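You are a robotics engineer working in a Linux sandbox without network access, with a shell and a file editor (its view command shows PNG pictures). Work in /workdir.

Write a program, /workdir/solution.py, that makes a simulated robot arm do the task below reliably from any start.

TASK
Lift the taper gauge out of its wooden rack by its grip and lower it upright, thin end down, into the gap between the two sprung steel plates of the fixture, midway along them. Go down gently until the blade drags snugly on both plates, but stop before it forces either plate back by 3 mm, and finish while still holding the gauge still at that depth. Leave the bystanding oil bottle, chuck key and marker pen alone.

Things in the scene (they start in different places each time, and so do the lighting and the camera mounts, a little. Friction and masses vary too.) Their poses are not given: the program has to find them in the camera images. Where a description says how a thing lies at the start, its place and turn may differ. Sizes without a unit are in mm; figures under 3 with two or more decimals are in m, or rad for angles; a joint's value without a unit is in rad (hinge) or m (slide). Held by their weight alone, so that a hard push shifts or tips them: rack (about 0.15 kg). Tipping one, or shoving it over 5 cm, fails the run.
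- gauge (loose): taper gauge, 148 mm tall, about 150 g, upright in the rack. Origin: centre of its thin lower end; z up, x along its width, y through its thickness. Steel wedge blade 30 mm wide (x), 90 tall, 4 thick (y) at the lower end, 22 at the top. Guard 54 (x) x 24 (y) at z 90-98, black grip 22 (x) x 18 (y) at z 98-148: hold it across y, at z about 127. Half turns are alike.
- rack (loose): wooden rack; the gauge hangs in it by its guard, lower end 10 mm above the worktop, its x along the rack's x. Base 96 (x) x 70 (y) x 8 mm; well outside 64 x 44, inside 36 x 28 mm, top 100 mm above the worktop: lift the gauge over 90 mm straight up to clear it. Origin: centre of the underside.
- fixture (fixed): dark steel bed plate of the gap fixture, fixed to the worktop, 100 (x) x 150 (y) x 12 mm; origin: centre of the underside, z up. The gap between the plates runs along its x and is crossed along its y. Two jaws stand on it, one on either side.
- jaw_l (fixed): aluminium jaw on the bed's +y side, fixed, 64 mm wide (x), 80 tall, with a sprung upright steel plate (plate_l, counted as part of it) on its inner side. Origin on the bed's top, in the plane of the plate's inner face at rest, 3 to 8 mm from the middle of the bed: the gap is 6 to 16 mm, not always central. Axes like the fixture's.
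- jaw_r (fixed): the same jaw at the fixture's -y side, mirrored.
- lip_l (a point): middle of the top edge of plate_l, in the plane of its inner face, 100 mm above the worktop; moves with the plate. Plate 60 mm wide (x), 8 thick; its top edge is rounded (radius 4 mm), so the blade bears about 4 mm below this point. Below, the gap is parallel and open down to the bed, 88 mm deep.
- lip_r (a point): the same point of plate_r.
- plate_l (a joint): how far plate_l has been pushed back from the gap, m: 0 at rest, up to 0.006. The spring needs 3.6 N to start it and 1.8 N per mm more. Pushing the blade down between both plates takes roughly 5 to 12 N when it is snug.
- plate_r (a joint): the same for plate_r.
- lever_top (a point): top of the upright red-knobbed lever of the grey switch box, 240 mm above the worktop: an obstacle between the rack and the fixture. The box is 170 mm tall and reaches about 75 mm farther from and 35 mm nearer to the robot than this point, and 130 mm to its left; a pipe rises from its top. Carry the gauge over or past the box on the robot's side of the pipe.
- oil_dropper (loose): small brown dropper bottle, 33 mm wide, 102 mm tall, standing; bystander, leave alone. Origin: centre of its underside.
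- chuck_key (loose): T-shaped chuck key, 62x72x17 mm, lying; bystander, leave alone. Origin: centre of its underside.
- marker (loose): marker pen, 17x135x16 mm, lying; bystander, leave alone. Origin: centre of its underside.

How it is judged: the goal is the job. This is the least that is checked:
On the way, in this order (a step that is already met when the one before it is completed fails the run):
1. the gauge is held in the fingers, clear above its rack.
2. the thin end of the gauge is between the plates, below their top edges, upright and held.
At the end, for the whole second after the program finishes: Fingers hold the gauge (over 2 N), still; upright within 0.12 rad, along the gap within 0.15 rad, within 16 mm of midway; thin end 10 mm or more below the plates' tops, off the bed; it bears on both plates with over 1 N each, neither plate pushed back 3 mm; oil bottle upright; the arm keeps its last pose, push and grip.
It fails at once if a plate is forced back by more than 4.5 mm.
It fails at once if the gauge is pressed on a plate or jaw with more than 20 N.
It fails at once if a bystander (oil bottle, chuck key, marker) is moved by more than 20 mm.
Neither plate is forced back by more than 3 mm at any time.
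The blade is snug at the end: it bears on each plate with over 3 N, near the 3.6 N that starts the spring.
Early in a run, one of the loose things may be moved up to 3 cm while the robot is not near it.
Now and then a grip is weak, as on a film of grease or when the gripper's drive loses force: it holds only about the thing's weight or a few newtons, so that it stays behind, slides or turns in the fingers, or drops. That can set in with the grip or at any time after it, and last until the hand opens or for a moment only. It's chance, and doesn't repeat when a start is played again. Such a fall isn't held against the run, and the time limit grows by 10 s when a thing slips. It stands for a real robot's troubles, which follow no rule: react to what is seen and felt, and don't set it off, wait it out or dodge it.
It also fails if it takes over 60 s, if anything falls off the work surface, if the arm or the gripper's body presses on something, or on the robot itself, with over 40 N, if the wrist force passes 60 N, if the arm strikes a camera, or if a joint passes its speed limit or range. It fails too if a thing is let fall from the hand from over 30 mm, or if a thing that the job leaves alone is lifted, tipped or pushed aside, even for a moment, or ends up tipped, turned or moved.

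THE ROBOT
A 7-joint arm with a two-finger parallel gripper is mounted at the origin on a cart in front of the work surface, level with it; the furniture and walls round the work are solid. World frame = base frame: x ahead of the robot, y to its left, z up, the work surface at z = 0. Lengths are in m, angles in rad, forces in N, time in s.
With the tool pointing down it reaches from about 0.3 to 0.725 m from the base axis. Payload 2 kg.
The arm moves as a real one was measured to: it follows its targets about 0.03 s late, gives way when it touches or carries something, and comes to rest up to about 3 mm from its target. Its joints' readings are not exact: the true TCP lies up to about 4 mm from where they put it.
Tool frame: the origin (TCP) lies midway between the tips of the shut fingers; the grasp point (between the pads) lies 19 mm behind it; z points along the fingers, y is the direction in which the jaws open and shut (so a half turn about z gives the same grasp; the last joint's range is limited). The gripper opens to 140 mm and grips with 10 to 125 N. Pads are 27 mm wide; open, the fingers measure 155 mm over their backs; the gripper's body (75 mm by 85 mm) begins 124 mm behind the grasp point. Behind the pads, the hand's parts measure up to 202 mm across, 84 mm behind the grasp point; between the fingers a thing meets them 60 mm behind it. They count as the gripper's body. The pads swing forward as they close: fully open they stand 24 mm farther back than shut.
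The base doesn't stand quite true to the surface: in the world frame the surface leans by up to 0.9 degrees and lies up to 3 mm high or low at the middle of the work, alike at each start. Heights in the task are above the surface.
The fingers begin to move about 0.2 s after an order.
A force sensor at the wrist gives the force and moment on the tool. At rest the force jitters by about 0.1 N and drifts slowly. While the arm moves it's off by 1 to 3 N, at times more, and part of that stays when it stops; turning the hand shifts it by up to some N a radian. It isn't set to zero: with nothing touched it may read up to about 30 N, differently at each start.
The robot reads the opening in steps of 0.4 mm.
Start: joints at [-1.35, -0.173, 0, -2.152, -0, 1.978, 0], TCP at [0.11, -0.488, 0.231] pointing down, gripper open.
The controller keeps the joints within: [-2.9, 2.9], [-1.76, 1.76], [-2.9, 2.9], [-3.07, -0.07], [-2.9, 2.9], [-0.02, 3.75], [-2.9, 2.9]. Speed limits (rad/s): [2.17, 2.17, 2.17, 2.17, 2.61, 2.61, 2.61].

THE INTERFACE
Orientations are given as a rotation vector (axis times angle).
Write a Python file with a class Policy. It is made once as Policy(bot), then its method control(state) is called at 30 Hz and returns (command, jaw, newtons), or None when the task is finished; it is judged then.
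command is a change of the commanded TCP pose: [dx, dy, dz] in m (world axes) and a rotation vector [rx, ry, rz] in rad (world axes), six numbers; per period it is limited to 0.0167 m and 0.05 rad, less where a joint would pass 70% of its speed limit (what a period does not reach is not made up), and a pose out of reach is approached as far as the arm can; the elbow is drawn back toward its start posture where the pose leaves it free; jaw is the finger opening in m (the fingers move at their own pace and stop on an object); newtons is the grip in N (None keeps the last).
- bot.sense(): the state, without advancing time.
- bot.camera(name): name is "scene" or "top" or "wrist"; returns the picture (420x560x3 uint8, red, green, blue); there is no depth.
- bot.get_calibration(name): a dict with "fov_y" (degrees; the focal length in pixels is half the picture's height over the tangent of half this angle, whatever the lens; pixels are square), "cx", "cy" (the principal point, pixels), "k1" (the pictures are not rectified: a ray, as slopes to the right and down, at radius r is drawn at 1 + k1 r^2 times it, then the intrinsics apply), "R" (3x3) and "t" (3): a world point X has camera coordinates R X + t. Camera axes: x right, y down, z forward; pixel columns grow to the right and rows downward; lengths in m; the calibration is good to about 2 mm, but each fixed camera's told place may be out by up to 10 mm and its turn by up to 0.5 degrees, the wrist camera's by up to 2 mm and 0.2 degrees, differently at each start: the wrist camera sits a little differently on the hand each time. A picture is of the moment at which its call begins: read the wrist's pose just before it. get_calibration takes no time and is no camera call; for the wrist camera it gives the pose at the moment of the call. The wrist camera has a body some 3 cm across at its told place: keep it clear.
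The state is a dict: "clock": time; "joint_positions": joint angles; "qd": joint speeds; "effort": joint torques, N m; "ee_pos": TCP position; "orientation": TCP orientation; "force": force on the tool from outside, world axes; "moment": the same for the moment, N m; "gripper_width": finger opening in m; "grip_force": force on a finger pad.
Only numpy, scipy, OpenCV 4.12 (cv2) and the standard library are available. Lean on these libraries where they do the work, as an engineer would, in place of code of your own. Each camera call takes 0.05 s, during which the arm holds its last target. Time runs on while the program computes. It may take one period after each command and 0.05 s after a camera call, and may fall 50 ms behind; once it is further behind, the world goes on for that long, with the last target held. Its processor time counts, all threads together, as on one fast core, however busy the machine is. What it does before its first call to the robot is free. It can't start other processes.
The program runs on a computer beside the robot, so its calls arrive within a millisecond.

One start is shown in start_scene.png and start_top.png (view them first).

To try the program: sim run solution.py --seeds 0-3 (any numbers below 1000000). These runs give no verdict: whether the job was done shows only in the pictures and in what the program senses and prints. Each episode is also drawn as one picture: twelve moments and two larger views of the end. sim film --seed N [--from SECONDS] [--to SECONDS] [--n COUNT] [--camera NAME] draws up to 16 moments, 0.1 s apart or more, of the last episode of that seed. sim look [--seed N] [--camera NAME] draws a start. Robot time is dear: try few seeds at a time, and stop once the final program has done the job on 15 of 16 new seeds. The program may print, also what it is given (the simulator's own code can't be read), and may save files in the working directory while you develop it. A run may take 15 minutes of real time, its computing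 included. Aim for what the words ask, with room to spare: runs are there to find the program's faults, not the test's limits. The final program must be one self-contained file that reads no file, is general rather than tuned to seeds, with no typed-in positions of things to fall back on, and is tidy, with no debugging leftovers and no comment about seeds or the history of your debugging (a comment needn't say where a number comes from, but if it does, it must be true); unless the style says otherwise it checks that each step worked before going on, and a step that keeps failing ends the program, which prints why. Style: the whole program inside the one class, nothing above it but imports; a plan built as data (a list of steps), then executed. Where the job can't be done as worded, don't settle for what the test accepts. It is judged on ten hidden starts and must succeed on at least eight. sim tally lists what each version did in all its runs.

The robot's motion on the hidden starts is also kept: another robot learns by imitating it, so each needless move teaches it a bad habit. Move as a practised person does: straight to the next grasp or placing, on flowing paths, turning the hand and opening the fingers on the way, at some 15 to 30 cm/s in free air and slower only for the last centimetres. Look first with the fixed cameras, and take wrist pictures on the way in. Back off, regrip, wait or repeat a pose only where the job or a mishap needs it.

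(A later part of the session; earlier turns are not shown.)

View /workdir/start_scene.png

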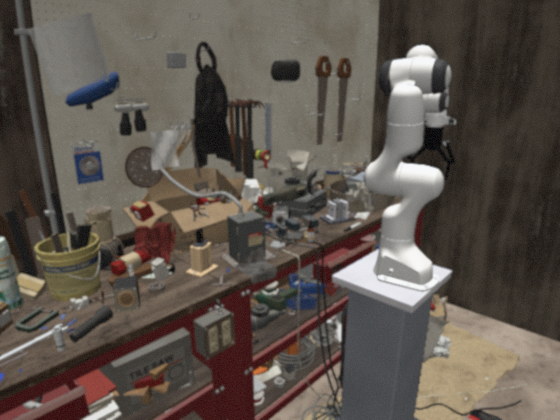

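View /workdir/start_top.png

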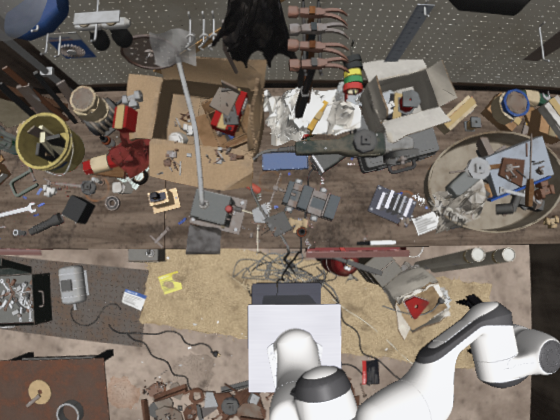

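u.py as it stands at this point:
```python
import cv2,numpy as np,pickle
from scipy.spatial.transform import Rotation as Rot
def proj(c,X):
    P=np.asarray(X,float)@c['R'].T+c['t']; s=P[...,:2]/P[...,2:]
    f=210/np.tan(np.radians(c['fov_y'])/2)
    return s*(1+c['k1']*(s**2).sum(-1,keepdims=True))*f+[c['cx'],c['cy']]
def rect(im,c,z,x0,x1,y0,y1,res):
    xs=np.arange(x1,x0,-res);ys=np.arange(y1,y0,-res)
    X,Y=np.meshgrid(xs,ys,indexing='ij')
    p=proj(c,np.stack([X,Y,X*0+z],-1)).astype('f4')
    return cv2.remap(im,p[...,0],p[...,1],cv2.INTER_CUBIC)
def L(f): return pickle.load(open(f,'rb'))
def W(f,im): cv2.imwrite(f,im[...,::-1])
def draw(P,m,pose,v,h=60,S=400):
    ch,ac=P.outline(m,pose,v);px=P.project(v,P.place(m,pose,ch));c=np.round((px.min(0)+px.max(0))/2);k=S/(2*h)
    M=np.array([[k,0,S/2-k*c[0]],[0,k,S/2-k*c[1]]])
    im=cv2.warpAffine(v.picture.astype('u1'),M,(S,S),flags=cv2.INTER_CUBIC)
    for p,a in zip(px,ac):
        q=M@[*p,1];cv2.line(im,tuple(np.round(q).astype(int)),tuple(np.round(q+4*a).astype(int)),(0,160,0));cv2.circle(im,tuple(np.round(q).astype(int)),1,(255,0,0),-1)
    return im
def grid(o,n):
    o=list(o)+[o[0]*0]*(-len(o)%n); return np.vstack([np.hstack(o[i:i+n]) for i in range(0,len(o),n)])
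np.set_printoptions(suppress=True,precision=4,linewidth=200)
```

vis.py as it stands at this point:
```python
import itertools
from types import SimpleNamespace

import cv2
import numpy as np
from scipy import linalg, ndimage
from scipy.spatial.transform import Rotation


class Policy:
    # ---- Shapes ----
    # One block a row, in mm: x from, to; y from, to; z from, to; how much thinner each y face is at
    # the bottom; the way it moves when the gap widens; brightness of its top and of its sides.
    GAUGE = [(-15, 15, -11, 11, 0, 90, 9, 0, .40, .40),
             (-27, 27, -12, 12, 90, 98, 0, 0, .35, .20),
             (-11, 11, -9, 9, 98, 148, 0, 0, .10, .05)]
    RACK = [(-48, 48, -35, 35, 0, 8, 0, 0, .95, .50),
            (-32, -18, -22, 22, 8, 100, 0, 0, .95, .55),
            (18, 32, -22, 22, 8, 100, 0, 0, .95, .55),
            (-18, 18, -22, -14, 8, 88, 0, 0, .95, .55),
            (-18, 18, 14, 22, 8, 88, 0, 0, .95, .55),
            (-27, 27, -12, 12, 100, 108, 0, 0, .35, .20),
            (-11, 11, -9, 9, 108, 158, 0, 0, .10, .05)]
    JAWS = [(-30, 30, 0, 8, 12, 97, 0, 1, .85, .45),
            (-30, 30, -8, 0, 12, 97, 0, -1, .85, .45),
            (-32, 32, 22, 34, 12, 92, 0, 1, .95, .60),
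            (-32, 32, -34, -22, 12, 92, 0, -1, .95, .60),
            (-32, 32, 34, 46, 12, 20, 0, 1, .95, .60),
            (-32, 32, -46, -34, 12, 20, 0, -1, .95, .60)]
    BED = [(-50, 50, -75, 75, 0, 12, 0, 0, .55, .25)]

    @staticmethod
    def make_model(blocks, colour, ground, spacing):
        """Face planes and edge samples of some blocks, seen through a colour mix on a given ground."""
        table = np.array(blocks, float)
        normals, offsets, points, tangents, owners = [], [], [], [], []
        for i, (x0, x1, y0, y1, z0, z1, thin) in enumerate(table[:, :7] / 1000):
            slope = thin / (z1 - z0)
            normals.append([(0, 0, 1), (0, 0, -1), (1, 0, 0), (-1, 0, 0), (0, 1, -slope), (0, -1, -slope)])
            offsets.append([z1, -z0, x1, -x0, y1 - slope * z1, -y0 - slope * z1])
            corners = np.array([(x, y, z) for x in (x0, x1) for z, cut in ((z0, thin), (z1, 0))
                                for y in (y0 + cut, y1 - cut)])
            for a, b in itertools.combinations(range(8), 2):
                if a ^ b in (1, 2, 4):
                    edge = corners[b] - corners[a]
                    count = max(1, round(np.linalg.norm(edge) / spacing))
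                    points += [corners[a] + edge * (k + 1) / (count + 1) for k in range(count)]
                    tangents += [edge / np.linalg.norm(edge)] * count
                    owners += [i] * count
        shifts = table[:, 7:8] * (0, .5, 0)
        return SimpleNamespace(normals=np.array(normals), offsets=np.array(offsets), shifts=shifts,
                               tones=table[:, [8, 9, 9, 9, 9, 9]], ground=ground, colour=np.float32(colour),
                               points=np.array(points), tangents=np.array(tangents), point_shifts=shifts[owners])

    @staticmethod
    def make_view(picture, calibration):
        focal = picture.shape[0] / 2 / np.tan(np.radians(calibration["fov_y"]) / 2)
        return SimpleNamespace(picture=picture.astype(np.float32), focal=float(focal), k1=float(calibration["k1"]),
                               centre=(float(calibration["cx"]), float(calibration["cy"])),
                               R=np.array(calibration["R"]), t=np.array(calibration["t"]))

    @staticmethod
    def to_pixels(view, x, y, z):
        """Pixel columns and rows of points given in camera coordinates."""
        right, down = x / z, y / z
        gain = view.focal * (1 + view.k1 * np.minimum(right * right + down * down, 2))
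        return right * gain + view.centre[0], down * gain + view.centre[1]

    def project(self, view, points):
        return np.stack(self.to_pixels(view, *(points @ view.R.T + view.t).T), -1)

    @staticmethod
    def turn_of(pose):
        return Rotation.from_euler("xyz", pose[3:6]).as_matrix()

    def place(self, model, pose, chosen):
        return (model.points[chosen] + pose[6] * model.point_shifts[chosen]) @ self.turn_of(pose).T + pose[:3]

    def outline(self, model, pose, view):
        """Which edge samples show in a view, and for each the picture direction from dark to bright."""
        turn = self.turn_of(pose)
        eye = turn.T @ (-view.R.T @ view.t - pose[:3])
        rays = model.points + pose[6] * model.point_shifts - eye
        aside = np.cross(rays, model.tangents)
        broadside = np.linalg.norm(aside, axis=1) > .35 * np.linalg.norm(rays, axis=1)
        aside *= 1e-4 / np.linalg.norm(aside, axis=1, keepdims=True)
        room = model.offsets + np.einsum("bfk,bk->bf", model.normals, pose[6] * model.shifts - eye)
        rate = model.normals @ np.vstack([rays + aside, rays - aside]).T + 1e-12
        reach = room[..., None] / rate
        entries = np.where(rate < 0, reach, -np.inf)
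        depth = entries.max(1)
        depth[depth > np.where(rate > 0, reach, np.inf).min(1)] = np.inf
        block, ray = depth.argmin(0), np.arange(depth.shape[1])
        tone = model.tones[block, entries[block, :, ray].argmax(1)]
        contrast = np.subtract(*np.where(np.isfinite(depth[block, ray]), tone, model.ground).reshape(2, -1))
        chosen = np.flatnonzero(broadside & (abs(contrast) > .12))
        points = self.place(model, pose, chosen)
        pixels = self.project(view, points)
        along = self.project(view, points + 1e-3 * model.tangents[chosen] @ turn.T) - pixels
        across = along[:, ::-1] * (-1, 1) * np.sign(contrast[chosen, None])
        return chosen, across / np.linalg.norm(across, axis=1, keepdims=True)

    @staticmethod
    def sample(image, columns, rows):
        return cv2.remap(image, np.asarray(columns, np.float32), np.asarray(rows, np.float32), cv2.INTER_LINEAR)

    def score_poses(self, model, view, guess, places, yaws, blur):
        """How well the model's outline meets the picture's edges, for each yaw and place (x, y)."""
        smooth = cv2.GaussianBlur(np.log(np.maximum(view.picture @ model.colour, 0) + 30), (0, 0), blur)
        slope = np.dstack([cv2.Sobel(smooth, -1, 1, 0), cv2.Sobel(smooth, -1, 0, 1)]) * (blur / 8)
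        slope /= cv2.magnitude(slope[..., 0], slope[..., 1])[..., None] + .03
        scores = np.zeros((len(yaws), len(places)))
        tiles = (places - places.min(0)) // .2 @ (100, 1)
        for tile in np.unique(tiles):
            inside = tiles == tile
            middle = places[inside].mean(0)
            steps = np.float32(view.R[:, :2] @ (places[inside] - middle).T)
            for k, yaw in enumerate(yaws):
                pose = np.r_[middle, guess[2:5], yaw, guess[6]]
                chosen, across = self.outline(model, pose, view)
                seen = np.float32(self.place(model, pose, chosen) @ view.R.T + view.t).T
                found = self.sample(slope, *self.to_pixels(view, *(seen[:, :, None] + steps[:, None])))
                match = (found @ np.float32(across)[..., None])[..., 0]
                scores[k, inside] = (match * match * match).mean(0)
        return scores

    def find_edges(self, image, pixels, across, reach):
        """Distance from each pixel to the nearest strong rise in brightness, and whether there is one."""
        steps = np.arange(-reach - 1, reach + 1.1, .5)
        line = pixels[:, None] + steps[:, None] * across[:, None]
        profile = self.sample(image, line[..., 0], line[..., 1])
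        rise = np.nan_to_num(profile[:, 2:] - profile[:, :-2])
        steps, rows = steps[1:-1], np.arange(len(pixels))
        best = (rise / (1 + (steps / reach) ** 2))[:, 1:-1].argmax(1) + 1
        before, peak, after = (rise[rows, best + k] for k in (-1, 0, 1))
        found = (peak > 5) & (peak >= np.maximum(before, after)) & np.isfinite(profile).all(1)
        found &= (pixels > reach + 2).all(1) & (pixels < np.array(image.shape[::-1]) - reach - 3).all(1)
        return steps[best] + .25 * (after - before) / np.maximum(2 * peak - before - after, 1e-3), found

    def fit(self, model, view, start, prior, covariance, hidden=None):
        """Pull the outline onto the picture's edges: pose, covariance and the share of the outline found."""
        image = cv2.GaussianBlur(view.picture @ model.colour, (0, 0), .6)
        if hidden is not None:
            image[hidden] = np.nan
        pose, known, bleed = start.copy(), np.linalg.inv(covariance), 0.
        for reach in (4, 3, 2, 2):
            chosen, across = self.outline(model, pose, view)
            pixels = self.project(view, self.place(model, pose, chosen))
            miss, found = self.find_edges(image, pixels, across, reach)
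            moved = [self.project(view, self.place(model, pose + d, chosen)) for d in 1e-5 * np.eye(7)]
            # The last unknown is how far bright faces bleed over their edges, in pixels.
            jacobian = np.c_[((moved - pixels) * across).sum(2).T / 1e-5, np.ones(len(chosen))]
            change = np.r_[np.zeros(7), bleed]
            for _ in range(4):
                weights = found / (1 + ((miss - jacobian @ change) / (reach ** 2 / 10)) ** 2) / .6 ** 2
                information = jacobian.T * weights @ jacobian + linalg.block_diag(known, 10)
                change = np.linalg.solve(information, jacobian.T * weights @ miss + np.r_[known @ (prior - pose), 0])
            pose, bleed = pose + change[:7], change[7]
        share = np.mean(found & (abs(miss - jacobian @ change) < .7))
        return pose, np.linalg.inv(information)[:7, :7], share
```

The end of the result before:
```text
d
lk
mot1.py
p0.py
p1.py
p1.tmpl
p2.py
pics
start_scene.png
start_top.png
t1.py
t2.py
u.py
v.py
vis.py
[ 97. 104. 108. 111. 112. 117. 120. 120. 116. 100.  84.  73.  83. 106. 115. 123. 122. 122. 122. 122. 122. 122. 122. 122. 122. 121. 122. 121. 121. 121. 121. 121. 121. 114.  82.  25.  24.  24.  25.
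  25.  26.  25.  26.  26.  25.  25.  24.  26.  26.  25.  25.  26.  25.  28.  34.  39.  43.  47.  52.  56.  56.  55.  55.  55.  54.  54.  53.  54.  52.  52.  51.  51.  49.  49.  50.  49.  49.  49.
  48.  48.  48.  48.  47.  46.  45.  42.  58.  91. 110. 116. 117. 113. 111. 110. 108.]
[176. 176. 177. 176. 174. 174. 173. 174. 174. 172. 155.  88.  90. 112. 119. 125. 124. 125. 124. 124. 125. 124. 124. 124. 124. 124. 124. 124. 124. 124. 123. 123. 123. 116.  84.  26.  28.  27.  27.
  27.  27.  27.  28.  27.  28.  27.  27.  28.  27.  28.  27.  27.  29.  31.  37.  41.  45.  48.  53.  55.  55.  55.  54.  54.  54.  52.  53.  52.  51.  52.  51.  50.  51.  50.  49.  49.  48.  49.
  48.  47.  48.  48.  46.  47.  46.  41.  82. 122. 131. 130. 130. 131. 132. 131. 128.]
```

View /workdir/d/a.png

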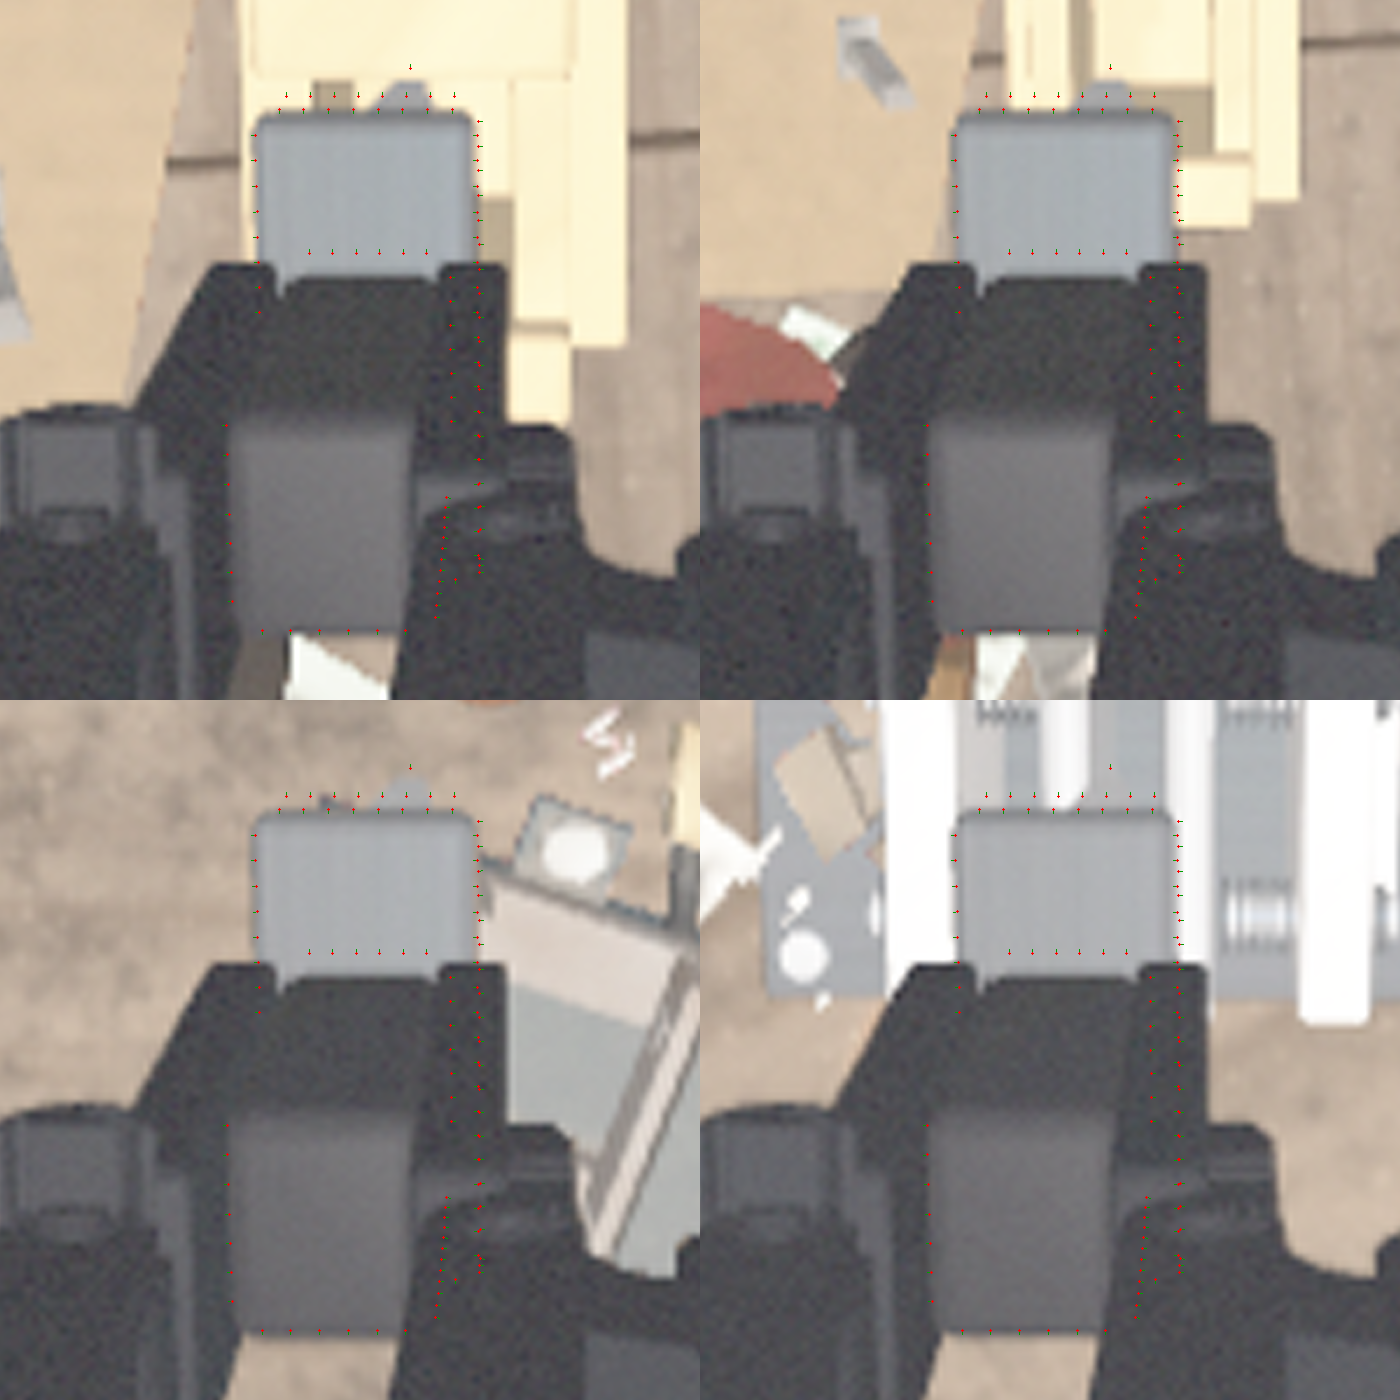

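```bash
cd /workdir; cat > solution.py <<'E'
import itertools
from types import SimpleNamespace

import cv2
import numpy as np
from scipy import linalg, ndimage
from scipy.spatial.transform import Rotation


class Policy:
    """Lifts the taper gauge out of its rack and seats it snugly between the sprung plates.

    Things are found by matching block models to the edges in the pictures. A thing's pose is
    [x, y, z, roll, pitch, yaw, gap]; only the fixture uses the gap. A hand pose is
    [x, y, z, pitch, yaw] of the hand frame: the tool frame turned over so that its z points up.
    """

    # Blocks, in mm: x from, to; y from, to; z from, to; how far each y face draws in at the bottom;
    # the way it moves when the gap widens; brightness (0 to 1) of its top and of its sides.
    GAUGE = [(-15, 15, -11, 11, -127, -37, 9, 0, .40, .40),  # origin at the grasp point
             (-27, 27, -12, 12, -37, -29, 0, 0, .35, .20)]
    RACK = [(-48, 48, -35, 35, 0, 8, 0, 0, .95, .50),
            (-32, -18, -22, 22, 8, 100, 0, 0, .95, .55),
            (18, 32, -22, 22, 8, 100, 0, 0, .95, .55),
            (-18, 18, -22, -14, 8, 88, 0, 0, .95, .55),
            (-18, 18, 14, 22, 8, 88, 0, 0, .95, .55),
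            (-27, 27, -12, 12, 100, 108, 0, 0, .35, .20),  # the gauge's guard and grip
            (-11, 11, -9, 9, 108, 158, 0, 0, .10, .05)]
    JAWS = [(-30, 30, 0, 8, 12, 97, 0, 1, .85, .45),
            (-30, 30, -8, 0, 12, 97, 0, -1, .85, .45),
            (-32, 32, 22, 34, 12, 92, 0, 1, .95, .60),
            (-32, 32, -34, -22, 12, 92, 0, -1, .95, .60),
            (-32, 32, 34, 46, 12, 20, 0, 1, .95, .60),
            (-32, 32, -46, -34, 12, 20, 0, -1, .95, .60)]
    BED = [(-50, 50, -75, 75, 0, 12, 0, 0, .55, .25)]
    # Edges of the held gauge that the wrist camera sees between the fingers, in mm from the grasp
    # point. Seen from above, each has its brighter side on the right.
    HELD_EDGES = [((-26.2, -9, -29), (-26.2, 9, -29)),  # near rim of the guard
                  ((-11, 5, -26), (-11, -5, -26)),  # foot of the grip
                  ((-9.6, -5, 20.5), (-9.6, 5, 20.5)),  # near and far edge of the grip's top
                  ((10.8, -3, 19), (10.8, 6, 19)),
                  ((-25, -12, -30), (-16, -12, -30)),  # sides of the guard
                  ((-16, 12, -36), (-25, 12, -36))]

    GRASP_HEIGHT = .127  # grasp point above the gauge's thin end
    PAD_SETBACK = .019  # grasp point behind the TCP
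    HANG_HEIGHT = .010  # thin end above the worktop, in the rack
    RACK_HEIGHT = .100
    LIP_HEIGHT = .100
    BEARING_HEIGHT = .096
    BED_HEIGHT = .012
    TIP_THICKNESS = .004
    TAPER = .2  # gain in the blade's thickness per unit of height
    LEVER_HEIGHT = .240
    BOX_HEIGHT = .170
    BOX_LENGTH = .130

    PERIOD = 1 / 30
    SPEED = .28
    ACCELERATION = .7
    WIDE, AJAR, SHUT = .140, .050, 0.
    GRIP = 60
    HOVER = .020  # thin end above the lips where the slow descent begins
    DRAG = 2.2  # push, N, which shows that the blade has met both plates
    SQUEEZE = .0011  # how far each plate is to be pushed back
    TRIES = 4

    def __init__(self, bot):
        cv2.setNumThreads(1)
        wood, steel, bluish = (.7, .5, -.2), (.2, .3, .5), (-.8, .3, 1.5)
        self.far_rack = self.block_model(self.RACK, wood, .38, .016)
        self.near_rack = self.block_model(self.RACK, wood, .38, .006)
        self.far_fixture = self.block_model(self.JAWS + self.BED, bluish, .3, .020)
        self.near_fixture = self.block_model(self.JAWS, steel, .5, .005)
        self.gauge_body = self.block_model(self.GAUGE, steel, .5, .003)
        self.held_edges = self.edge_model(self.HELD_EDGES, steel)

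        # Each step: its name, what it does, and where to go on for each way in which it can fail.
        self.plan = [
            ("survey", self.survey, {"not seen": "survey"}),
            ("reach", self.reach, {"not seen": "reach", "blocked": "let go"}),
            ("grip", self.grip, {"nothing gripped": "let go"}),
            ("lift", self.lift, {"gauge lost": "let go", "gauge slid": "put back", "blocked": "put back"}),
            ("carry", self.carry, {"not seen": "carry", "gauge lost": "search"}),
            ("insert", self.insert, {"blocked": "back off", "gauge slid": "regrip", "gauge lost": "search"}),
            ("seat", self.seat, {"gauge slid": "regrip", "not snug": "insert", "gauge lost": "search"}),
        ]
        # Each remedy: what it does, and the step that follows it.
        self.remedies = {}

        self.bot = bot
        self.state = bot.sense()
        _, pitch, yaw = Rotation.from_matrix(self.hand_axes(self.state)).as_euler("xyz")
        self.hand = np.r_[self.state["ee_pos"], pitch, yaw]  # where the hand is meant to be
        self.sent = self.hand.copy()  # what the arm has been told
        self.velocity = np.zeros(5)
        self.trim = np.zeros(5)  # makes up for the arm's standing error
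        self.jaw = self.WIDE
        self.rack = self.fixture = self.held = self.lever = None
        self.commands = self.execute()

    def control(self, state):
        self.state = state
        return next(self.commands, None)

    def execute(self):
        for name, action, _ in self.plan:
            trouble = yield from action()
            if trouble:
                print(f"Stopped: {name}: {trouble}.")
                return

    # ---- Steps: each returns None, or what went wrong ----

    def survey(self):
        """Find the rack, the fixture and the lever with the fixed cameras."""
        top, scene = self.take_view("top"), self.take_view("scene")
        grid = np.mgrid[.33:.70:.004, -.64:.64:.004]
        places = np.c_[grid.reshape(2, -1).T, np.zeros(grid[0].size)]
        yaws = np.arange(12) * np.pi / 12

        def scores(model, view):
            result = np.zeros((len(yaws), len(places)))
            tiles = (places - places[0]) // .22 @ (100, 1, 0)
            for tile in np.unique(tiles):
                middle = places[tiles == tile].mean(0)
                poses = [np.r_[middle, 0, 0, yaw, .011] for yaw in yaws]
                result[:, tiles == tile] = self.match(model, view, poses, places[tiles == tile] - middle, 1.)
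            return result

        def loosely(score):
            """The fixed cameras disagree by some centimetres, so one only has to agree nearby."""
            return ndimage.maximum_filter(score.reshape(-1, *grid[0].shape), (1, 27, 19)).reshape(score.shape)

        def best(score, least):
            k, i = np.unravel_index(score.argmax(), score.shape)
            bearing = np.arctan2(places[i, 1], places[i, 0])
            yaw = bearing + (yaws[k] - bearing + np.pi / 2) % np.pi - np.pi / 2
            return score[k, i] > least and self.estimate(np.r_[places[i], 0, 0, yaw, .011],
                                                         (.03, .03, .005, .008, .008, .2, .004))

        self.rack = best(scores(self.far_rack, top) + 2 * loosely(scores(self.far_rack, scene)), .42)
        self.fixture = best(scores(self.far_fixture, top), .22)
        knobs = places + (0, 0, self.LEVER_HEIGHT - .012)
        redness = np.minimum(self.red_spot(top, knobs), loosely(self.red_spot(scene, knobs)))
        self.lever = knobs[(redness + self.red_spot(top, knobs)).argmax()]
        yield self.move(self.hand)
        if not (self.rack and self.fixture and redness.max() > .05):
            return "not seen"

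    def reach(self):
        """Pass the switch box and come down round the grip, looking on the way in."""
        def aim():
            height = self.HANG_HEIGHT + self.GRASP_HEIGHT - self.PAD_SETBACK
            return np.r_[self.point_of(self.rack.pose, height), 0, self.rack.pose[5]]

        def look():
            self.refine(self.rack, self.near_rack, self.take_view("wrist"), .3)
            self.jaw = self.AJAR

        def last_look():
            look()
            return None if self.rack.sightings else "not seen"

        height = self.LEVER_HEIGHT + .04
        way = self.way_past_box(self.hand, aim(), height) + [np.r_[aim()[:2], height]]
        return (yield from self.travel(way, aim, [(.27, look), (.19, look), (.09, last_look)], turned_by=.2))

    def grip(self):
        self.jaw = self.SHUT
        for _ in range(30):
            yield self.move(self.hand)
            if self.state["grip_force"] > self.GRIP / 2:
                break
        self.held = self.estimate((0, 0, self.PAD_SETBACK, 0, 0, 0, 0), (.003, .002, .001, 1e-4, .01, 1e-4, 1))
        if not self.holding():
            return "nothing gripped"

    def lift(self):
        goal = self.hand + (0, 0, .06, 0, 0)
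        trouble = yield from self.travel([], lambda: goal, end_speed=.2)
        return trouble or self.check_hold(self.take_view("wrist"))

    def carry(self):
        def aim():
            return self.hand_for_tip(self.LIP_HEIGHT + self.HOVER)

        height = self.BOX_HEIGHT + .045 + self.GRASP_HEIGHT - self.PAD_SETBACK
        way = [np.r_[self.hand[:2], height], *self.way_past_box(self.hand, aim(), height), aim()[:3] + (0, 0, .06)]
        looks = [(left, self.look_at_fixture) for left in (.17, .10, .012)]
        trouble = yield from self.travel(way, aim, looks, end_speed=.03, turn_after=.05, turned_by=.12)
        return trouble or (None if self.fixture.sightings else "not seen")

    def insert(self):
        """Go down until the blade meets both plates."""
        height = self.tip_height()
        readings = []
        while height > self.LIP_HEIGHT + .003:
            height -= .03 * self.PERIOD
            yield self.steer(height)
            readings.append(self.wrench())
        self.unloaded = np.median(readings[-10:], 0)
        expected = self.BEARING_HEIGHT - (self.fixture.pose[6] - self.TIP_THICKNESS) / self.TAPER
        pushes = [0]
        while min(pushes[-2:]) < self.DRAG:
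            left = self.tip_height() - expected
            if left < -.012:
                return "gauge slid"
            yield self.press(np.clip(2.5 * left, .012, .035))
            pushes.append(self.push())
        self.expected = expected
        if self.tip_height() > expected + .007:
            return "blocked"

    def seat(self):
        goal = self.tip_height() - 2 * self.SQUEEZE / self.TAPER
        while self.tip_height() > goal + .0004 and self.push() < 14:
            yield self.press(.012)
        pushes = []
        for _ in range(8):
            yield self.press(0)
            pushes.append(self.push())
        return self.check_hold(self.take_view("wrist")) or (None if np.mean(pushes) > self.DRAG else "not snug")

    # ---- What the arm feels, and where the gauge is ----

    @staticmethod
    def hand_axes(state):
        return Rotation.from_rotvec(state["orientation"]).as_matrix() * (1, -1, -1)

    def holding(self):
        return .012 < self.state["gripper_width"] < .021

    def wrench(self):
        return np.r_[self.state["force"], self.state["moment"]]

    def push(self):
        return (self.wrench() - self.unloaded)[2]

    def tip_offset(self):
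        """From the TCP to the gauge's thin end."""
        return self.hand_axes(self.state) @ self.point_of(self.held.pose, -self.GRASP_HEIGHT)

    def tip_height(self):
        return self.state["ee_pos"][2] + self.tip_offset()[2] - self.fixture.pose[2]

    def hand_for_tip(self, height):
        """The hand pose that holds the gauge upright over the gap, its thin end at this height."""
        angles = -self.held.pose[4], self.fixture.pose[5]
        offset = Rotation.from_euler("yz", angles).apply(self.point_of(self.held.pose, -self.GRASP_HEIGHT))
        return np.r_[self.point_of(self.fixture.pose, height) - offset, angles]

    # ---- Motion ----

    def move(self, hand):
        """The command for one period."""
        self.velocity, self.hand = (hand - self.hand) / self.PERIOD, hand
        change = hand + self.trim - self.sent
        change /= max(1, np.linalg.norm(change[:3]) / .016, np.linalg.norm(change[3:]) / .048)
        before = Rotation.from_euler("yz", self.sent[3:])
        self.sent = self.sent + change
        turn = Rotation.from_euler("yz", self.sent[3:]) * before.inv()
        return np.r_[change[:3], turn.as_rotvec()], self.jaw, self.GRIP

    def steer(self, height):
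        """One period of keeping the thin end over the middle of the gap."""
        miss = self.point_of(self.fixture.pose, self.LIP_HEIGHT) - self.state["ee_pos"] - self.tip_offset()
        self.trim[:2] += np.clip(.15 * miss[:2], -.0005, .0005)
        return self.move(np.r_[self.hand[:2], self.hand[2] - .03 * self.PERIOD, self.hand[3:]])

    def press(self, speed):
        """One period of going down while giving way across the gap, so that the plates share the load."""
        along, across, _ = self.axes_of(self.fixture.pose).T
        moment = (self.wrench() - self.unloaded)[3:] @ along
        give = np.clip(.0005 * (moment - np.clip(moment, -.03, .03)), -.0003, .0003)
        return self.move(self.hand + np.r_[give * across[:2], -speed * self.PERIOD, 0, 0])

    def way_past_box(self, start, end, height):
        """Corners of a way that passes the switch box on the robot's side of its lever and pipe."""
        x = self.lever[0] - .06
        sides = sorted((self.lever[1] - .04, self.lever[1] + self.BOX_LENGTH - .03), key=lambda y: abs(y - start[1]))
        way = [np.array([x, y, height]) for y in sides if (y - start[1]) * (y - end[1]) < 0]
        if way:
            middle = (start[:3] + way[0]) / 2
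            if np.hypot(*middle[:2]) < .36:  # swing round the robot's own base
                way.insert(0, np.r_[middle[:2] * .38 / np.hypot(*middle[:2]), middle[2]])
        return way

    def timed_path(self, corners, start_speed, end_speed):
        """Round off a polyline and time it: the point, and the distance gone, at each period."""
        corners = np.array(corners)
        legs = np.diff(corners, axis=0)
        lengths = np.linalg.norm(legs, axis=1) + 1e-9
        share = np.linspace(0, 1, 40)[:, None]
        line = [corners[:1]]
        for i, corner in enumerate(corners[1:-1]):
            before, after = corner - legs[i] / 2, corner + legs[i + 1] / 2
            if lengths[i] > 3 * lengths[i + 1]:
                before = corner - legs[i] * 1.5 * lengths[i + 1] / lengths[i]
            if lengths[i + 1] > 3 * lengths[i]:
                after = corner + legs[i + 1] * 1.5 * lengths[i] / lengths[i + 1]
            line.append((1 - share) ** 2 * before + 2 * share * (1 - share) * corner + share ** 2 * after)
        line = np.vstack(line + [corners[-1:]])
        marks = np.r_[0, np.cumsum(np.linalg.norm(np.diff(line, axis=0), axis=1) + 1e-9)]

        def at(distances):
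            return np.column_stack([np.interp(distances, marks, column) for column in line.T])

        gone, step = np.linspace(0, marks[-1], int(marks[-1] / .004) + 5, retstep=True)
        bend = np.linalg.norm(np.gradient(np.gradient(at(gone), step, axis=0), step, axis=0), axis=1)
        speed = np.minimum(self.SPEED, np.sqrt(1.3 * self.ACCELERATION / (bend + 1e-9)))
        speed = np.minimum(speed, max(end_speed, .04) + 2.5 * gone[::-1])
        speed[0], speed[-1] = start_speed, end_speed
        speed = np.sqrt((speed ** 2 + 2 * self.ACCELERATION * abs(gone - gone[:, None])).min(1))
        times = np.r_[0, np.cumsum(2 * step / (speed[1:] + speed[:-1]))]
        gone = np.interp(np.linspace(0, times[-1], int(times[-1] / self.PERIOD) + 2)[1:], times, gone)
        return at(gone), gone

    def travel(self, way, aim, events=(), end_speed=0., turn_after=0., turned_by=0.):
        """Flow past the corners in `way` to the hand pose `aim()`, which may change meanwhile.

        Each event is (distance left, function); a function that reports trouble ends the move. The
        hand turns between `turn_after` from the start and `turned_by` from the end.
        """
        start, planned, events = self.hand, aim(), list(events)
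        points, gone = self.timed_path([start[:3], *way, planned[:3]], np.linalg.norm(self.velocity[:3]), end_speed)
        turned = np.interp(gone, (min(turn_after, gone[-1] / 4), max(gone[-1] - turned_by, gone[-1] / 2)), (0, 1))
        turned = ndimage.uniform_filter1d(turned, 9, mode="nearest")
        eased, shift = np.zeros(5), np.zeros(5)
        for point, left, share in zip(points, gone[-1] - gone, turned):
            if self.jaw == self.SHUT and not self.holding():
                return "gauge lost"
            if events and left <= events[0][0]:
                trouble = events.pop(0)[1]()
                if trouble:
                    return trouble
            if left < .05:
                self.trim[:2] += .12 * (self.hand[:2] - self.state["ee_pos"][:2])
            eased += .3 * (aim() - planned - eased)
            shift += .3 * (eased - shift)
            yield self.move(np.r_[point, start[3:] + share * (planned - start)[3:]] + shift)

    # ---- Looking ----

    @staticmethod
    def estimate(pose, spread):
        return SimpleNamespace(pose=np.array(pose, float), covariance=np.diag(np.square(spread)), sightings=0)

    def take_view(self, name):
        state, calibration = self.bot.sense(), self.bot.get_calibration(name)
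        picture = self.bot.camera(name)
        focal = picture.shape[0] / 2 / np.tan(np.radians(calibration["fov_y"]) / 2)
        return SimpleNamespace(picture=np.float32(picture), focal=float(focal), k1=float(calibration["k1"]),
                               centre=(float(calibration["cx"]), float(calibration["cy"])), state=state,
                               R=np.array(calibration["R"]), t=np.array(calibration["t"]), slopes={})

    def from_hand(self, view):
        """The same wrist view, for points given in the hand frame."""
        return SimpleNamespace(**{**vars(view), "R": view.R @ self.hand_axes(view.state),
                                  "t": view.t + view.R @ view.state["ee_pos"]})

    def red_spot(self, view, points):
        """How much redder the picture is at each point than round about it."""
        red, green, blue = cv2.split(view.picture)
        redness = (red - green - abs(green - blue)) / (red + green + 40)
        spot = cv2.GaussianBlur(redness, (0, 0), 2) - cv2.dilate(cv2.blur(redness, (15, 15)), np.ones((11, 11)))
        return ndimage.map_coordinates(spot, self.project(view, points).T[::-1], order=1)

    def refine(self, thing, model, view, least, hidden=None):
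        """Improve a thing's estimate from a wrist view, if at least this share of its outline shows."""
        start = thing.pose
        if not thing.sightings:
            offsets = np.mgrid[-.048:.049:.003, -.048:.049:.003, 0:1].reshape(3, -1).T
            poses = [start + (0, 0, 0, 0, 0, turn, 0) for turn in np.linspace(-.2, .2, 5)]
            start = self.best_match(model, view, poses, offsets, 1.5)
        loosened = thing.covariance + np.diag(np.square((.001, .001, .0005, .001, .001, .003, 0)))
        pose, covariance, share = self.fit(model, view, start, thing.pose, loosened, hidden)
        if share > least:
            thing.pose, thing.covariance, thing.sightings = pose, covariance, thing.sightings + 1

    def look_at_fixture(self):
        view = self.take_view("wrist")
        self.check_hold(view)
        hidden = np.uint8(view.picture.max(2) < 45)  # the black fingers
        body = self.project(self.from_hand(view), self.place(self.gauge_body, self.held.pose, slice(None)))
        cv2.fillConvexPoly(hidden, cv2.convexHull(np.int32(body.round())), 1)
        hidden = cv2.dilate(cv2.medianBlur(hidden, 5), np.ones((3, 3)))
        self.refine(self.fixture, self.near_fixture, view, .3, hidden > 0)

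    def check_hold(self, view):
        """Measure how the gauge sits in the fingers, and report if it has moved in them."""
        view, held = self.from_hand(view), self.held
        pose, covariance, share = self.fit(self.held_edges, view, held.pose, held.pose, held.covariance)
        poses = [held.pose + (0, 0, 0, 0, turn, 0, 0) for turn in np.linspace(-.3, .3, 21)]
        offsets = np.mgrid[-.002:.0021:.002, 0:1, -.036:.03:.0015].reshape(3, -1).T
        start = self.best_match(self.held_edges, view, poses, offsets, 1.)
        loosened = held.covariance + np.diag(np.square((.001, 0, .02, 0, .15, 0, 0)))
        free_pose, free_covariance, free_share = self.fit(self.held_edges, view, start, held.pose, loosened)
        change = abs(free_pose - held.pose)
        if free_share > share + .1 and (change[2] > .003 or change[4] > .04):
            held.pose, held.covariance = free_pose, free_covariance
            return "gauge slid"
        if not held.sightings:
            held.pose, held.covariance, held.sightings = pose, covariance, 1

    # ---- Matching models to pictures ----

    @staticmethod
    def block_model(blocks, colour, ground, spacing):
        """Face planes and edge samples of some blocks, seen through a colour mix on a given ground."""
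        table = np.array(blocks, float)
        normals, offsets, points, tangents, owners = [], [], [], [], []
        for i, (x0, x1, y0, y1, z0, z1, thin) in enumerate(table[:, :7] / 1000):
            slope = thin / (z1 - z0)
            normals.append([(0, 0, 1), (0, 0, -1), (1, 0, 0), (-1, 0, 0), (0, 1, -slope), (0, -1, -slope)])
            offsets.append([z1, -z0, x1, -x0, y1 - slope * z1, -y0 - slope * z1])
            corners = np.array([(x, y, z) for x in (x0, x1) for z, cut in ((z0, thin), (z1, 0))
                                for y in (y0 + cut, y1 - cut)])
            for a, b in itertools.combinations(range(8), 2):
                if a ^ b in (1, 2, 4):
                    edge = corners[b] - corners[a]
                    count = max(1, round(np.linalg.norm(edge) / spacing))
                    points += [corners[a] + edge * (k + 1) / (count + 1) for k in range(count)]
                    tangents += [edge / np.linalg.norm(edge)] * count
                    owners += [i] * count
        shifts = table[:, 7:8] * (0, .5, 0)
        faces = SimpleNamespace(normals=np.array(normals), offsets=np.array(offsets), shifts=shifts,
                                tones=table[:, [8, 9, 9, 9, 9, 9]], ground=ground)
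        return SimpleNamespace(points=np.array(points), tangents=np.array(tangents), shifts=shifts[owners],
                               colour=colour, faces=faces)

    @staticmethod
    def edge_model(edges, colour):
        """Samples of edges that are always in view."""
        ends = np.array(edges) / 1000
        points = np.linspace(ends[:, 0], ends[:, 1], 8, axis=1).reshape(-1, 3)
        tangents = np.repeat(np.sign(ends[:, 1] - ends[:, 0]), 8, axis=0)
        return SimpleNamespace(points=points, tangents=tangents, shifts=0 * points, colour=colour, faces=None)

    @staticmethod
    def axes_of(pose):
        return Rotation.from_euler("xyz", pose[3:6]).as_matrix()

    def point_of(self, pose, height):
        return pose[:3] + height * self.axes_of(pose)[:, 2]

    def place(self, model, pose, chosen):
        return (model.points[chosen] + pose[6] * model.shifts[chosen]) @ self.axes_of(pose).T + pose[:3]

    @staticmethod
    def to_pixels(view, x, y, z):
        """Pixel columns and rows of points given in camera coordinates."""
        right, down = x / z, y / z
        gain = view.focal * (1 + view.k1 * np.minimum(right * right + down * down, 2))
        return right * gain + view.centre[0], down * gain + view.centre[1]

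    def project(self, view, points):
        return np.stack(self.to_pixels(view, *(points @ view.R.T + view.t).T), -1)

    @staticmethod
    def sample(image, columns, rows):
        return cv2.remap(image, np.float32(columns), np.float32(rows), cv2.INTER_LINEAR)

    def contrasts(self, model, pose, view):
        """The step in brightness at each edge sample, from a ray cast just to either side of it."""
        faces = model.faces
        eye = self.axes_of(pose).T @ (-view.R.T @ view.t - pose[:3])
        rays = model.points + pose[6] * model.shifts - eye
        aside = np.cross(rays, model.tangents)
        broadside = np.linalg.norm(aside, axis=1) > .35 * np.linalg.norm(rays, axis=1)
        aside *= 1e-4 / np.linalg.norm(aside, axis=1, keepdims=True)
        room = faces.offsets + np.einsum("bfk,bk->bf", faces.normals, pose[6] * faces.shifts - eye)
        rate = faces.normals @ np.vstack([rays + aside, rays - aside]).T + 1e-12
        reach = room[..., None] / rate
        entries = np.where(rate < 0, reach, -np.inf)
        depth = entries.max(1)
        depth[depth > np.where(rate > 0, reach, np.inf).min(1)] = np.inf
        block, ray = depth.argmin(0), np.arange(depth.shape[1])
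        tone = faces.tones[block, entries[block, :, ray].argmax(1)]
        right, left = np.where(np.isfinite(depth[block, ray]), tone, faces.ground).reshape(2, -1)
        return (right - left) * broadside

    def outline(self, model, pose, view):
        """Which edge samples show in a view, and for each the picture direction from dark to bright."""
        contrast = self.contrasts(model, pose, view) if model.faces else np.ones(len(model.points))
        chosen = np.flatnonzero(abs(contrast) > .12)
        points = self.place(model, pose, chosen)
        ahead = points + 1e-3 * model.tangents[chosen] @ self.axes_of(pose).T
        along = self.project(view, ahead) - self.project(view, points)
        across = along[:, ::-1] * (-1, 1) * np.sign(contrast[chosen, None])
        return chosen, across / np.linalg.norm(across, axis=1, keepdims=True)

    def match(self, model, view, poses, offsets, blur):
        """How well the model's outline meets the picture's edges, for each pose moved by each offset."""
        if (model.colour, blur) not in view.slopes:
            image = np.log(np.maximum(view.picture @ np.float32(model.colour), 0) + 30)
            image = cv2.GaussianBlur(image, (0, 0), blur) * (blur / 8)
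            slope = cv2.Sobel(image, -1, 1, 0), cv2.Sobel(image, -1, 0, 1)
            size = cv2.magnitude(*slope) + .03
            view.slopes[model.colour, blur] = cv2.merge([part / size for part in slope])
        steps = np.float32(view.R @ offsets.T)
        scores = []
        for pose in poses:
            chosen, across = self.outline(model, pose, view)
            seen = np.float32(self.place(model, pose, chosen) @ view.R.T + view.t).T
            pixels = self.to_pixels(view, *(seen[:, :, None] + steps[:, None]))
            agreement = (self.sample(view.slopes[model.colour, blur], *pixels) @ np.float32(across)[..., None])[..., 0]
            scores.append((agreement * agreement * agreement).mean(0))
        return np.array(scores)

    def best_match(self, model, view, poses, offsets, blur):
        scores = self.match(model, view, poses, offsets, blur)
        k, i = np.unravel_index(scores.argmax(), scores.shape)
        return poses[k] + np.r_[offsets[i], 0, 0, 0, 0]

    def find_edges(self, image, pixels, across, reach):
        """Distance from each pixel to the nearest strong rise in brightness, and whether there is one."""
        steps = np.arange(-reach - 1, reach + 1.1, .5)
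        line = pixels[:, None] + steps[:, None] * across[:, None]
        profile = self.sample(image, line[..., 0], line[..., 1])
        rise = np.nan_to_num(profile[:, 2:] - profile[:, :-2])
        steps, rows = steps[1:-1], np.arange(len(pixels))
        best = (rise / (1 + (steps / reach) ** 2))[:, 1:-1].argmax(1) + 1
        before, peak, after = (rise[rows, best + k] for k in (-1, 0, 1))
        found = (peak > .04 * profile.mean(1)) & (peak >= np.maximum(before, after))
        found &= (pixels > reach + 2).all(1) & (pixels < np.array(image.shape[::-1]) - reach - 3).all(1)
        between = .25 * (after - before) / np.maximum(2 * peak - before - after, 1e-3)
        return np.where(found, steps[best] + between, 0), found

    def fit(self, model, view, start, prior, covariance, hidden=None):
        """Pull the outline onto the picture's edges: pose, covariance and the share of the outline found."""
        image = cv2.GaussianBlur(view.picture @ np.float32(model.colour), (0, 0), .6)
        if hidden is not None:
            image[hidden] = np.nan
        pose, known, bleed = start, np.linalg.inv(covariance), 0.
        for reach in (4, 3, 2, 2):
            chosen, across = self.outline(model, pose, view)
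            pixels = self.project(view, self.place(model, pose, chosen))
            miss, found = self.find_edges(image, pixels, across, reach)
            moved = [self.project(view, self.place(model, pose + d, chosen)) for d in 1e-5 * np.eye(7)]
            # The last unknown is how far bright faces bleed over their edges, in pixels.
            jacobian = np.c_[((moved - pixels) * across).sum(2).T / 1e-5, np.ones(len(chosen))]
            change = np.r_[np.zeros(7), bleed]
            for _ in range(4):
                weights = found / (1 + ((miss - jacobian @ change) / (reach ** 2 / 10)) ** 2) / .6 ** 2
                information = jacobian.T * weights @ jacobian + linalg.block_diag(known, 10)
                change = np.linalg.solve(information, jacobian.T * weights @ miss + np.r_[known @ (prior - pose), 0])
            pose, bleed = pose + change[:7], change[7]
        share = np.mean(found & (abs(miss - jacobian @ change) < .7))
        return pose, np.linalg.inv(information)[:7, :7], share
E
cat > harness.py <<'E'

import pickle, time
np.set_printoptions(suppress=True,precision=4,linewidth=200)
Base=Policy
class Policy(Base):
    def __init__(s,bot):
        s.views=[];s.log=[];s.fits=[];s.txt=[];s.phase=''
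        for n in ('survey','reach','grip','lift','carry','insert','seat','let_go','put_back','back_off','regrip','search','fetch_from_gap'):
            if hasattr(s,n): setattr(s,n,s.wrap(n,getattr(s,n)))
        super().__init__(bot)
    def say(s,*a): s.txt.append('%.2f '%s.state['clock']+' '.join(map(str,a)))
    def wrap(s,n,f):
        def g(*a):
            s.phase=n
            r=yield from f(*a)
            x=''
            if n=='survey' and not r: x=(s.rack.pose[[0,1,5]],s.fixture.pose[[0,1,5]],s.lever)
            if n in('insert','seat') and getattr(s,'unloaded',None) is not None: x='tip %.1f expected %.1f gap %.1f push %.1f'%(s.tip_height()*1e3,96-(s.fixture.pose[6]-.004)*5e3,s.fixture.pose[6]*1e3,s.push())
            s.say('STEP',n,r,x,'w',s.state['gripper_width'],'g %.1f'%s.state['grip_force']); return r
        return g
    def take_view(s,n):
        v=super().take_view(n);v.name=n;v.phase=s.phase;s.views.append(v);return v
    def fit(s,m,v,*a):
        r=super().fit(m,v,*a);n=[k for k,x in vars(s).items() if x is m][0]
        s.fits.append((n,len(s.views)-1,r[0],r[2]));s.say('  fit',n,len(s.views)-1,r[0],'%.2f'%r[2]);return r
    def control(s,st):
        c=super().control(st);s.log.append((st,s.hand.copy(),s.sent.copy(),s.phase))
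        if c is None or len(s.log)%300==0 and len(s.log)>500:
            if c is None:
                for n in ('top','scene','wrist'): s.take_view(n)
            V=[SimpleNamespace(**{**vars(v),'slopes':{},'picture':v.picture.astype('u1')}) for v in s.views]
            pickle.dump(dict(views=V,log=s.log,fits=s.fits,txt=s.txt,fixture=s.fixture,held=s.held,rack=s.rack,unloaded=getattr(s,'unloaded',None)),open('d/run.pkl','wb'))
        return c
E
cat > run.sh <<'E'
#!/bin/bash
# usage: run.sh seeds... ; EXTRA=file appended; V=1 verbose
cat solution.py harness.py $EXTRA > dbg.py
for s in "$@"; do rm -f d/run.pkl; sim run dbg.py --seeds $s | grep -v '^1 run'; [ -f d/run.pkl ] && mv d/run.pkl d/r$s.pkl && python3 rep.py $s; done
E
cat > rep.py <<'E'
from u import *; import sys,os
from solution import Policy
class B:
    def sense(s): return dict(ee_pos=np.zeros(3),orientation=np.array([3.14,0,0]))
P=Policy(B())
if __name__=='__main__':
  for s in sys.argv[1:]:
    d=L('d/r%s.pkl'%s)
    for t in d['txt']:
        if os.environ.get('V') or ('STEP' in t and (' None' not in t or 'insert' in t or 'seat' in t)): print('   ',t)
    if d['unloaded'] is not None:
        f=d['fixture'].pose;R=P.axes_of(f);st=d['log'][-1][0];w=np.mean([np.r_[l[0]['force'],l[0]['moment']] for l in d['log'][-4:]],0)-d['unloaded']
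        I=[np.r_[l[0]['force'],l[0]['moment']]-d['unloaded'] for l in d['log'] if l[3]=='insert'][15:]
        H=P.hand_axes(st)@P.axes_of(d['held'].pose)
        print('    end F',(w[:3]@R).round(1),'M',(w[3:]@R).round(2),'max Mx in insert %.2f'%max(abs(i[3:]@R[:,0]) for i in I),'tilt %.3f'%np.arccos(H[2,2]),'min grip %.1f'%min(l[0]['grip_force'] for l in d['log'] if l[3] in('lift','carry','insert','seat')))
E
chmod +x run.sh; V=1 ./run.sh 0 7 1
```

```text
seed 0: ran (15.82 s, 0.71 s of it while the program computed)
  peaks (forces smoothed over 0.04 s; joint_speed as a share of its limit): {'wrist_N': 5.95, 'joint_speed': 0.46}
seed 0 drawn, picture: /workdir/pics/film_12_0.png
    0.84 STEP survey None (array([0.546 , 0.436 , 1.5708]), array([ 0.458 , -0.336 , -0.5236]), array([0.598, 0.636, 0.228])) w 0.140049 g 0.0
    4.14   fit near_rack 2 [ 0.5387  0.4393 -0.0065  0.0002  0.0105  1.5158  0.011 ] 0.63
    4.46   fit near_rack 3 [ 0.5383  0.4392 -0.0066 -0.0018  0.0095  1.5165  0.011 ] 0.60
    4.91   fit near_rack 4 [ 0.5379  0.4388 -0.0057 -0.0041  0.0079  1.5186  0.011 ] 0.77
    5.83 STEP reach None  w 0.049875 g 0.0
    6.19 STEP grip None  w 0.016758 g 58.3
    6.62   fit held_edges 5 [ 0.0004 -0.0006  0.0199  0.      0.0127 -0.      0.    ] 0.83
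    6.62   fit held_edges 5 [-0.     -0.0005  0.0211  0.      0.012   0.      0.    ] 0.83
    6.62 STEP lift None  w 0.016758 g 58.6
    9.47   fit held_edges 6 [ 0.0003 -0.0006  0.0201  0.      0.0125  0.      0.    ] 0.42
    9.47   fit held_edges 6 [-0.0021 -0.0005  0.0261  0.     -0.0185 -0.      0.    ] 0.62
    9.47   fit near_fixture 6 [ 0.4561 -0.3409 -0.002  -0.0101 -0.0045 -0.4848  0.0111] 0.72
    9.76   fit held_edges 7 [-0.0018 -0.0004  0.0254  0.     -0.015   0.      0.    ] 0.77
    9.76   fit held_edges 7 [-0.0009 -0.0005  0.0234  0.     -0.0026 -0.      0.    ] 0.75
    9.76   fit near_fixture 7 [ 0.4561 -0.3403 -0.0022 -0.0106 -0.0027 -0.484   0.0111] 0.53
    10.38   fit held_edges 8 [-0.0021 -0.0004  0.0264  0.     -0.0209 -0.      0.    ] 0.58
    10.38   fit held_edges 8 [-0.003  -0.0004  0.0287  0.     -0.0389  0.      0.    ] 0.60
    10.38   fit near_fixture 8 [ 0.4561 -0.3395 -0.0026 -0.0107 -0.0022 -0.4836  0.0112] 0.50
    10.69 STEP carry None  w 0.016758 g 56.8
    12.93 STEP insert None tip 61.2 expected 60.1 gap 11.2 push 2.8 w 0.016758 g 57.0
    14.32   fit held_edges 9 [-0.0025 -0.0004  0.0273  0.     -0.0221  0.      0.    ] 0.88
    14.32   fit held_edges 9 [-0.0027 -0.0004  0.0281  0.     -0.0248  0.      0.    ] 0.85
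    14.32 STEP seat None tip 49.7 expected 60.1 gap 11.2 push 7.8 w 0.016758 g 56.9
    end F [-0.3  0.6  7.6] M [ 0.02  0.19 -0.03] max Mx in insert 0.13 tilt 0.004 min grip 56.8
seed 7: ran (15.61 s, 0.72 s of it while the program computed)
  peaks (forces smoothed over 0.04 s; joint_speed as a share of its limit): {'wrist_N': 5.55, 'joint_speed': 0.54}
seed 7 drawn, picture: /workdir/pics/film_13_7.png
    0.86 STEP survey None (array([0.574 , 0.42  , 1.8326]), array([ 0.494 , -0.324 , -0.2618]), array([0.586, 0.636, 0.228])) w 0.140049 g 0.0
    4.12   fit near_rack 2 [0.5776 0.4171 0.0018 0.0009 0.0028 1.8012 0.011 ] 0.28
    4.47   fit near_rack 3 [ 0.578   0.4205 -0.0019  0.0001 -0.0017  1.8068  0.011 ] 0.31
    4.92   fit near_rack 4 [ 0.5774  0.4217 -0.0043  0.0005 -0.0011  1.8042  0.011 ] 0.22
    5.81 STEP reach None  w 0.049875 g 0.0
    6.17 STEP grip None  w 0.016359 g 59.1
    6.61   fit held_edges 5 [ 0.0007 -0.0013  0.0197  0.      0.0026 -0.      0.    ] 0.69
    6.61   fit held_edges 5 [-0.001  -0.0011  0.0245 -0.     -0.0213 -0.      0.    ] 0.71
    6.61 STEP lift None  w 0.016758 g 53.9
    9.32   fit held_edges 6 [ 0.0005 -0.0013  0.0202  0.      0.0022 -0.      0.    ] 0.52
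    9.32   fit held_edges 6 [-0.0006 -0.0012  0.0241  0.     -0.0005 -0.      0.    ] 0.54
    9.32   fit near_fixture 6 [ 0.4892 -0.325  -0.0025 -0.0033 -0.0052 -0.2759  0.012 ] 0.77
    9.61   fit held_edges 7 [ 0.0006 -0.0013  0.02    0.      0.001  -0.      0.    ] 0.46
    9.61   fit held_edges 7 [ 0.0001 -0.0012  0.022   0.     -0.0014  0.      0.    ] 0.52
    9.61   fit near_fixture 7 [ 0.4888 -0.3249 -0.0027 -0.005  -0.0047 -0.2753  0.012 ] 0.70
    10.22   fit held_edges 8 [ 0.0007 -0.0013  0.0197  0.      0.005  -0.      0.    ] 0.48
    10.22   fit held_edges 8 [-0.0009 -0.0013  0.0243  0.     -0.0174 -0.      0.    ] 0.65
    10.22   fit near_fixture 8 [ 0.4886 -0.3244 -0.0028 -0.0059 -0.0044 -0.2729  0.012 ] 0.43
    10.54 STEP carry None  w 0.016758 g 47.6
    12.71 STEP insert None tip 59.5 expected 56.0 gap 12.0 push 2.9 w 0.016758 g 47.9
    14.11   fit held_edges 9 [-0.001  -0.0012  0.0244  0.     -0.0172  0.      0.    ] 0.69
    14.11   fit held_edges 9 [-0.0013 -0.0012  0.0251  0.     -0.0179  0.      0.    ] 0.81
    14.11 STEP seat None tip 48.0 expected 56.0 gap 12.0 push 6.6 w 0.016758 g 47.6
    end F [-0.3 -0.4  6.8] M [ 0.04  0.12 -0.05] max Mx in insert 0.10 tilt 0.007 min grip 47.6
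seed 1: ran (8.32 s, 0.71 s of it while the program computed)
  peaks (forces smoothed over 0.04 s; joint_speed as a share of its limit): {'wrist_N': 4.08, 'joint_speed': 0.56}
  printed:
    Stopped: lift: gauge slid.
seed 1 drawn, picture: /workdir/pics/film_14_1.png
    0.84 STEP survey None (array([0.482, 0.496, 1.309]), array([ 0.462 , -0.284 ,  0.5236]), array([0.45 , 0.212, 0.228])) w 0.140049 g 0.0
    4.38   fit near_rack 2 [ 0.495   0.4874 -0.0082 -0.0055  0.0045  1.241   0.011 ] 0.70
    4.69   fit near_rack 3 [ 0.4943  0.4873 -0.0073 -0.0053  0.0029  1.2417  0.011 ] 0.66
    5.14   fit near_rack 4 [ 0.4935  0.4871 -0.0054 -0.0064  0.0005  1.2444  0.011 ] 0.72
    6.03 STEP reach None  w 0.049875 g 0.0
    6.39 STEP grip None  w 0.016758 g 59.0
    6.83   fit held_edges 5 [-0.0001 -0.002   0.0198 -0.      0.0105  0.      0.    ] 0.56
    6.83   fit held_edges 5 [-0.0035 -0.002   0.0287 -0.     -0.0375 -0.      0.    ] 0.67
    6.83 STEP lift gauge slid  w 0.016758 g 59.0
```

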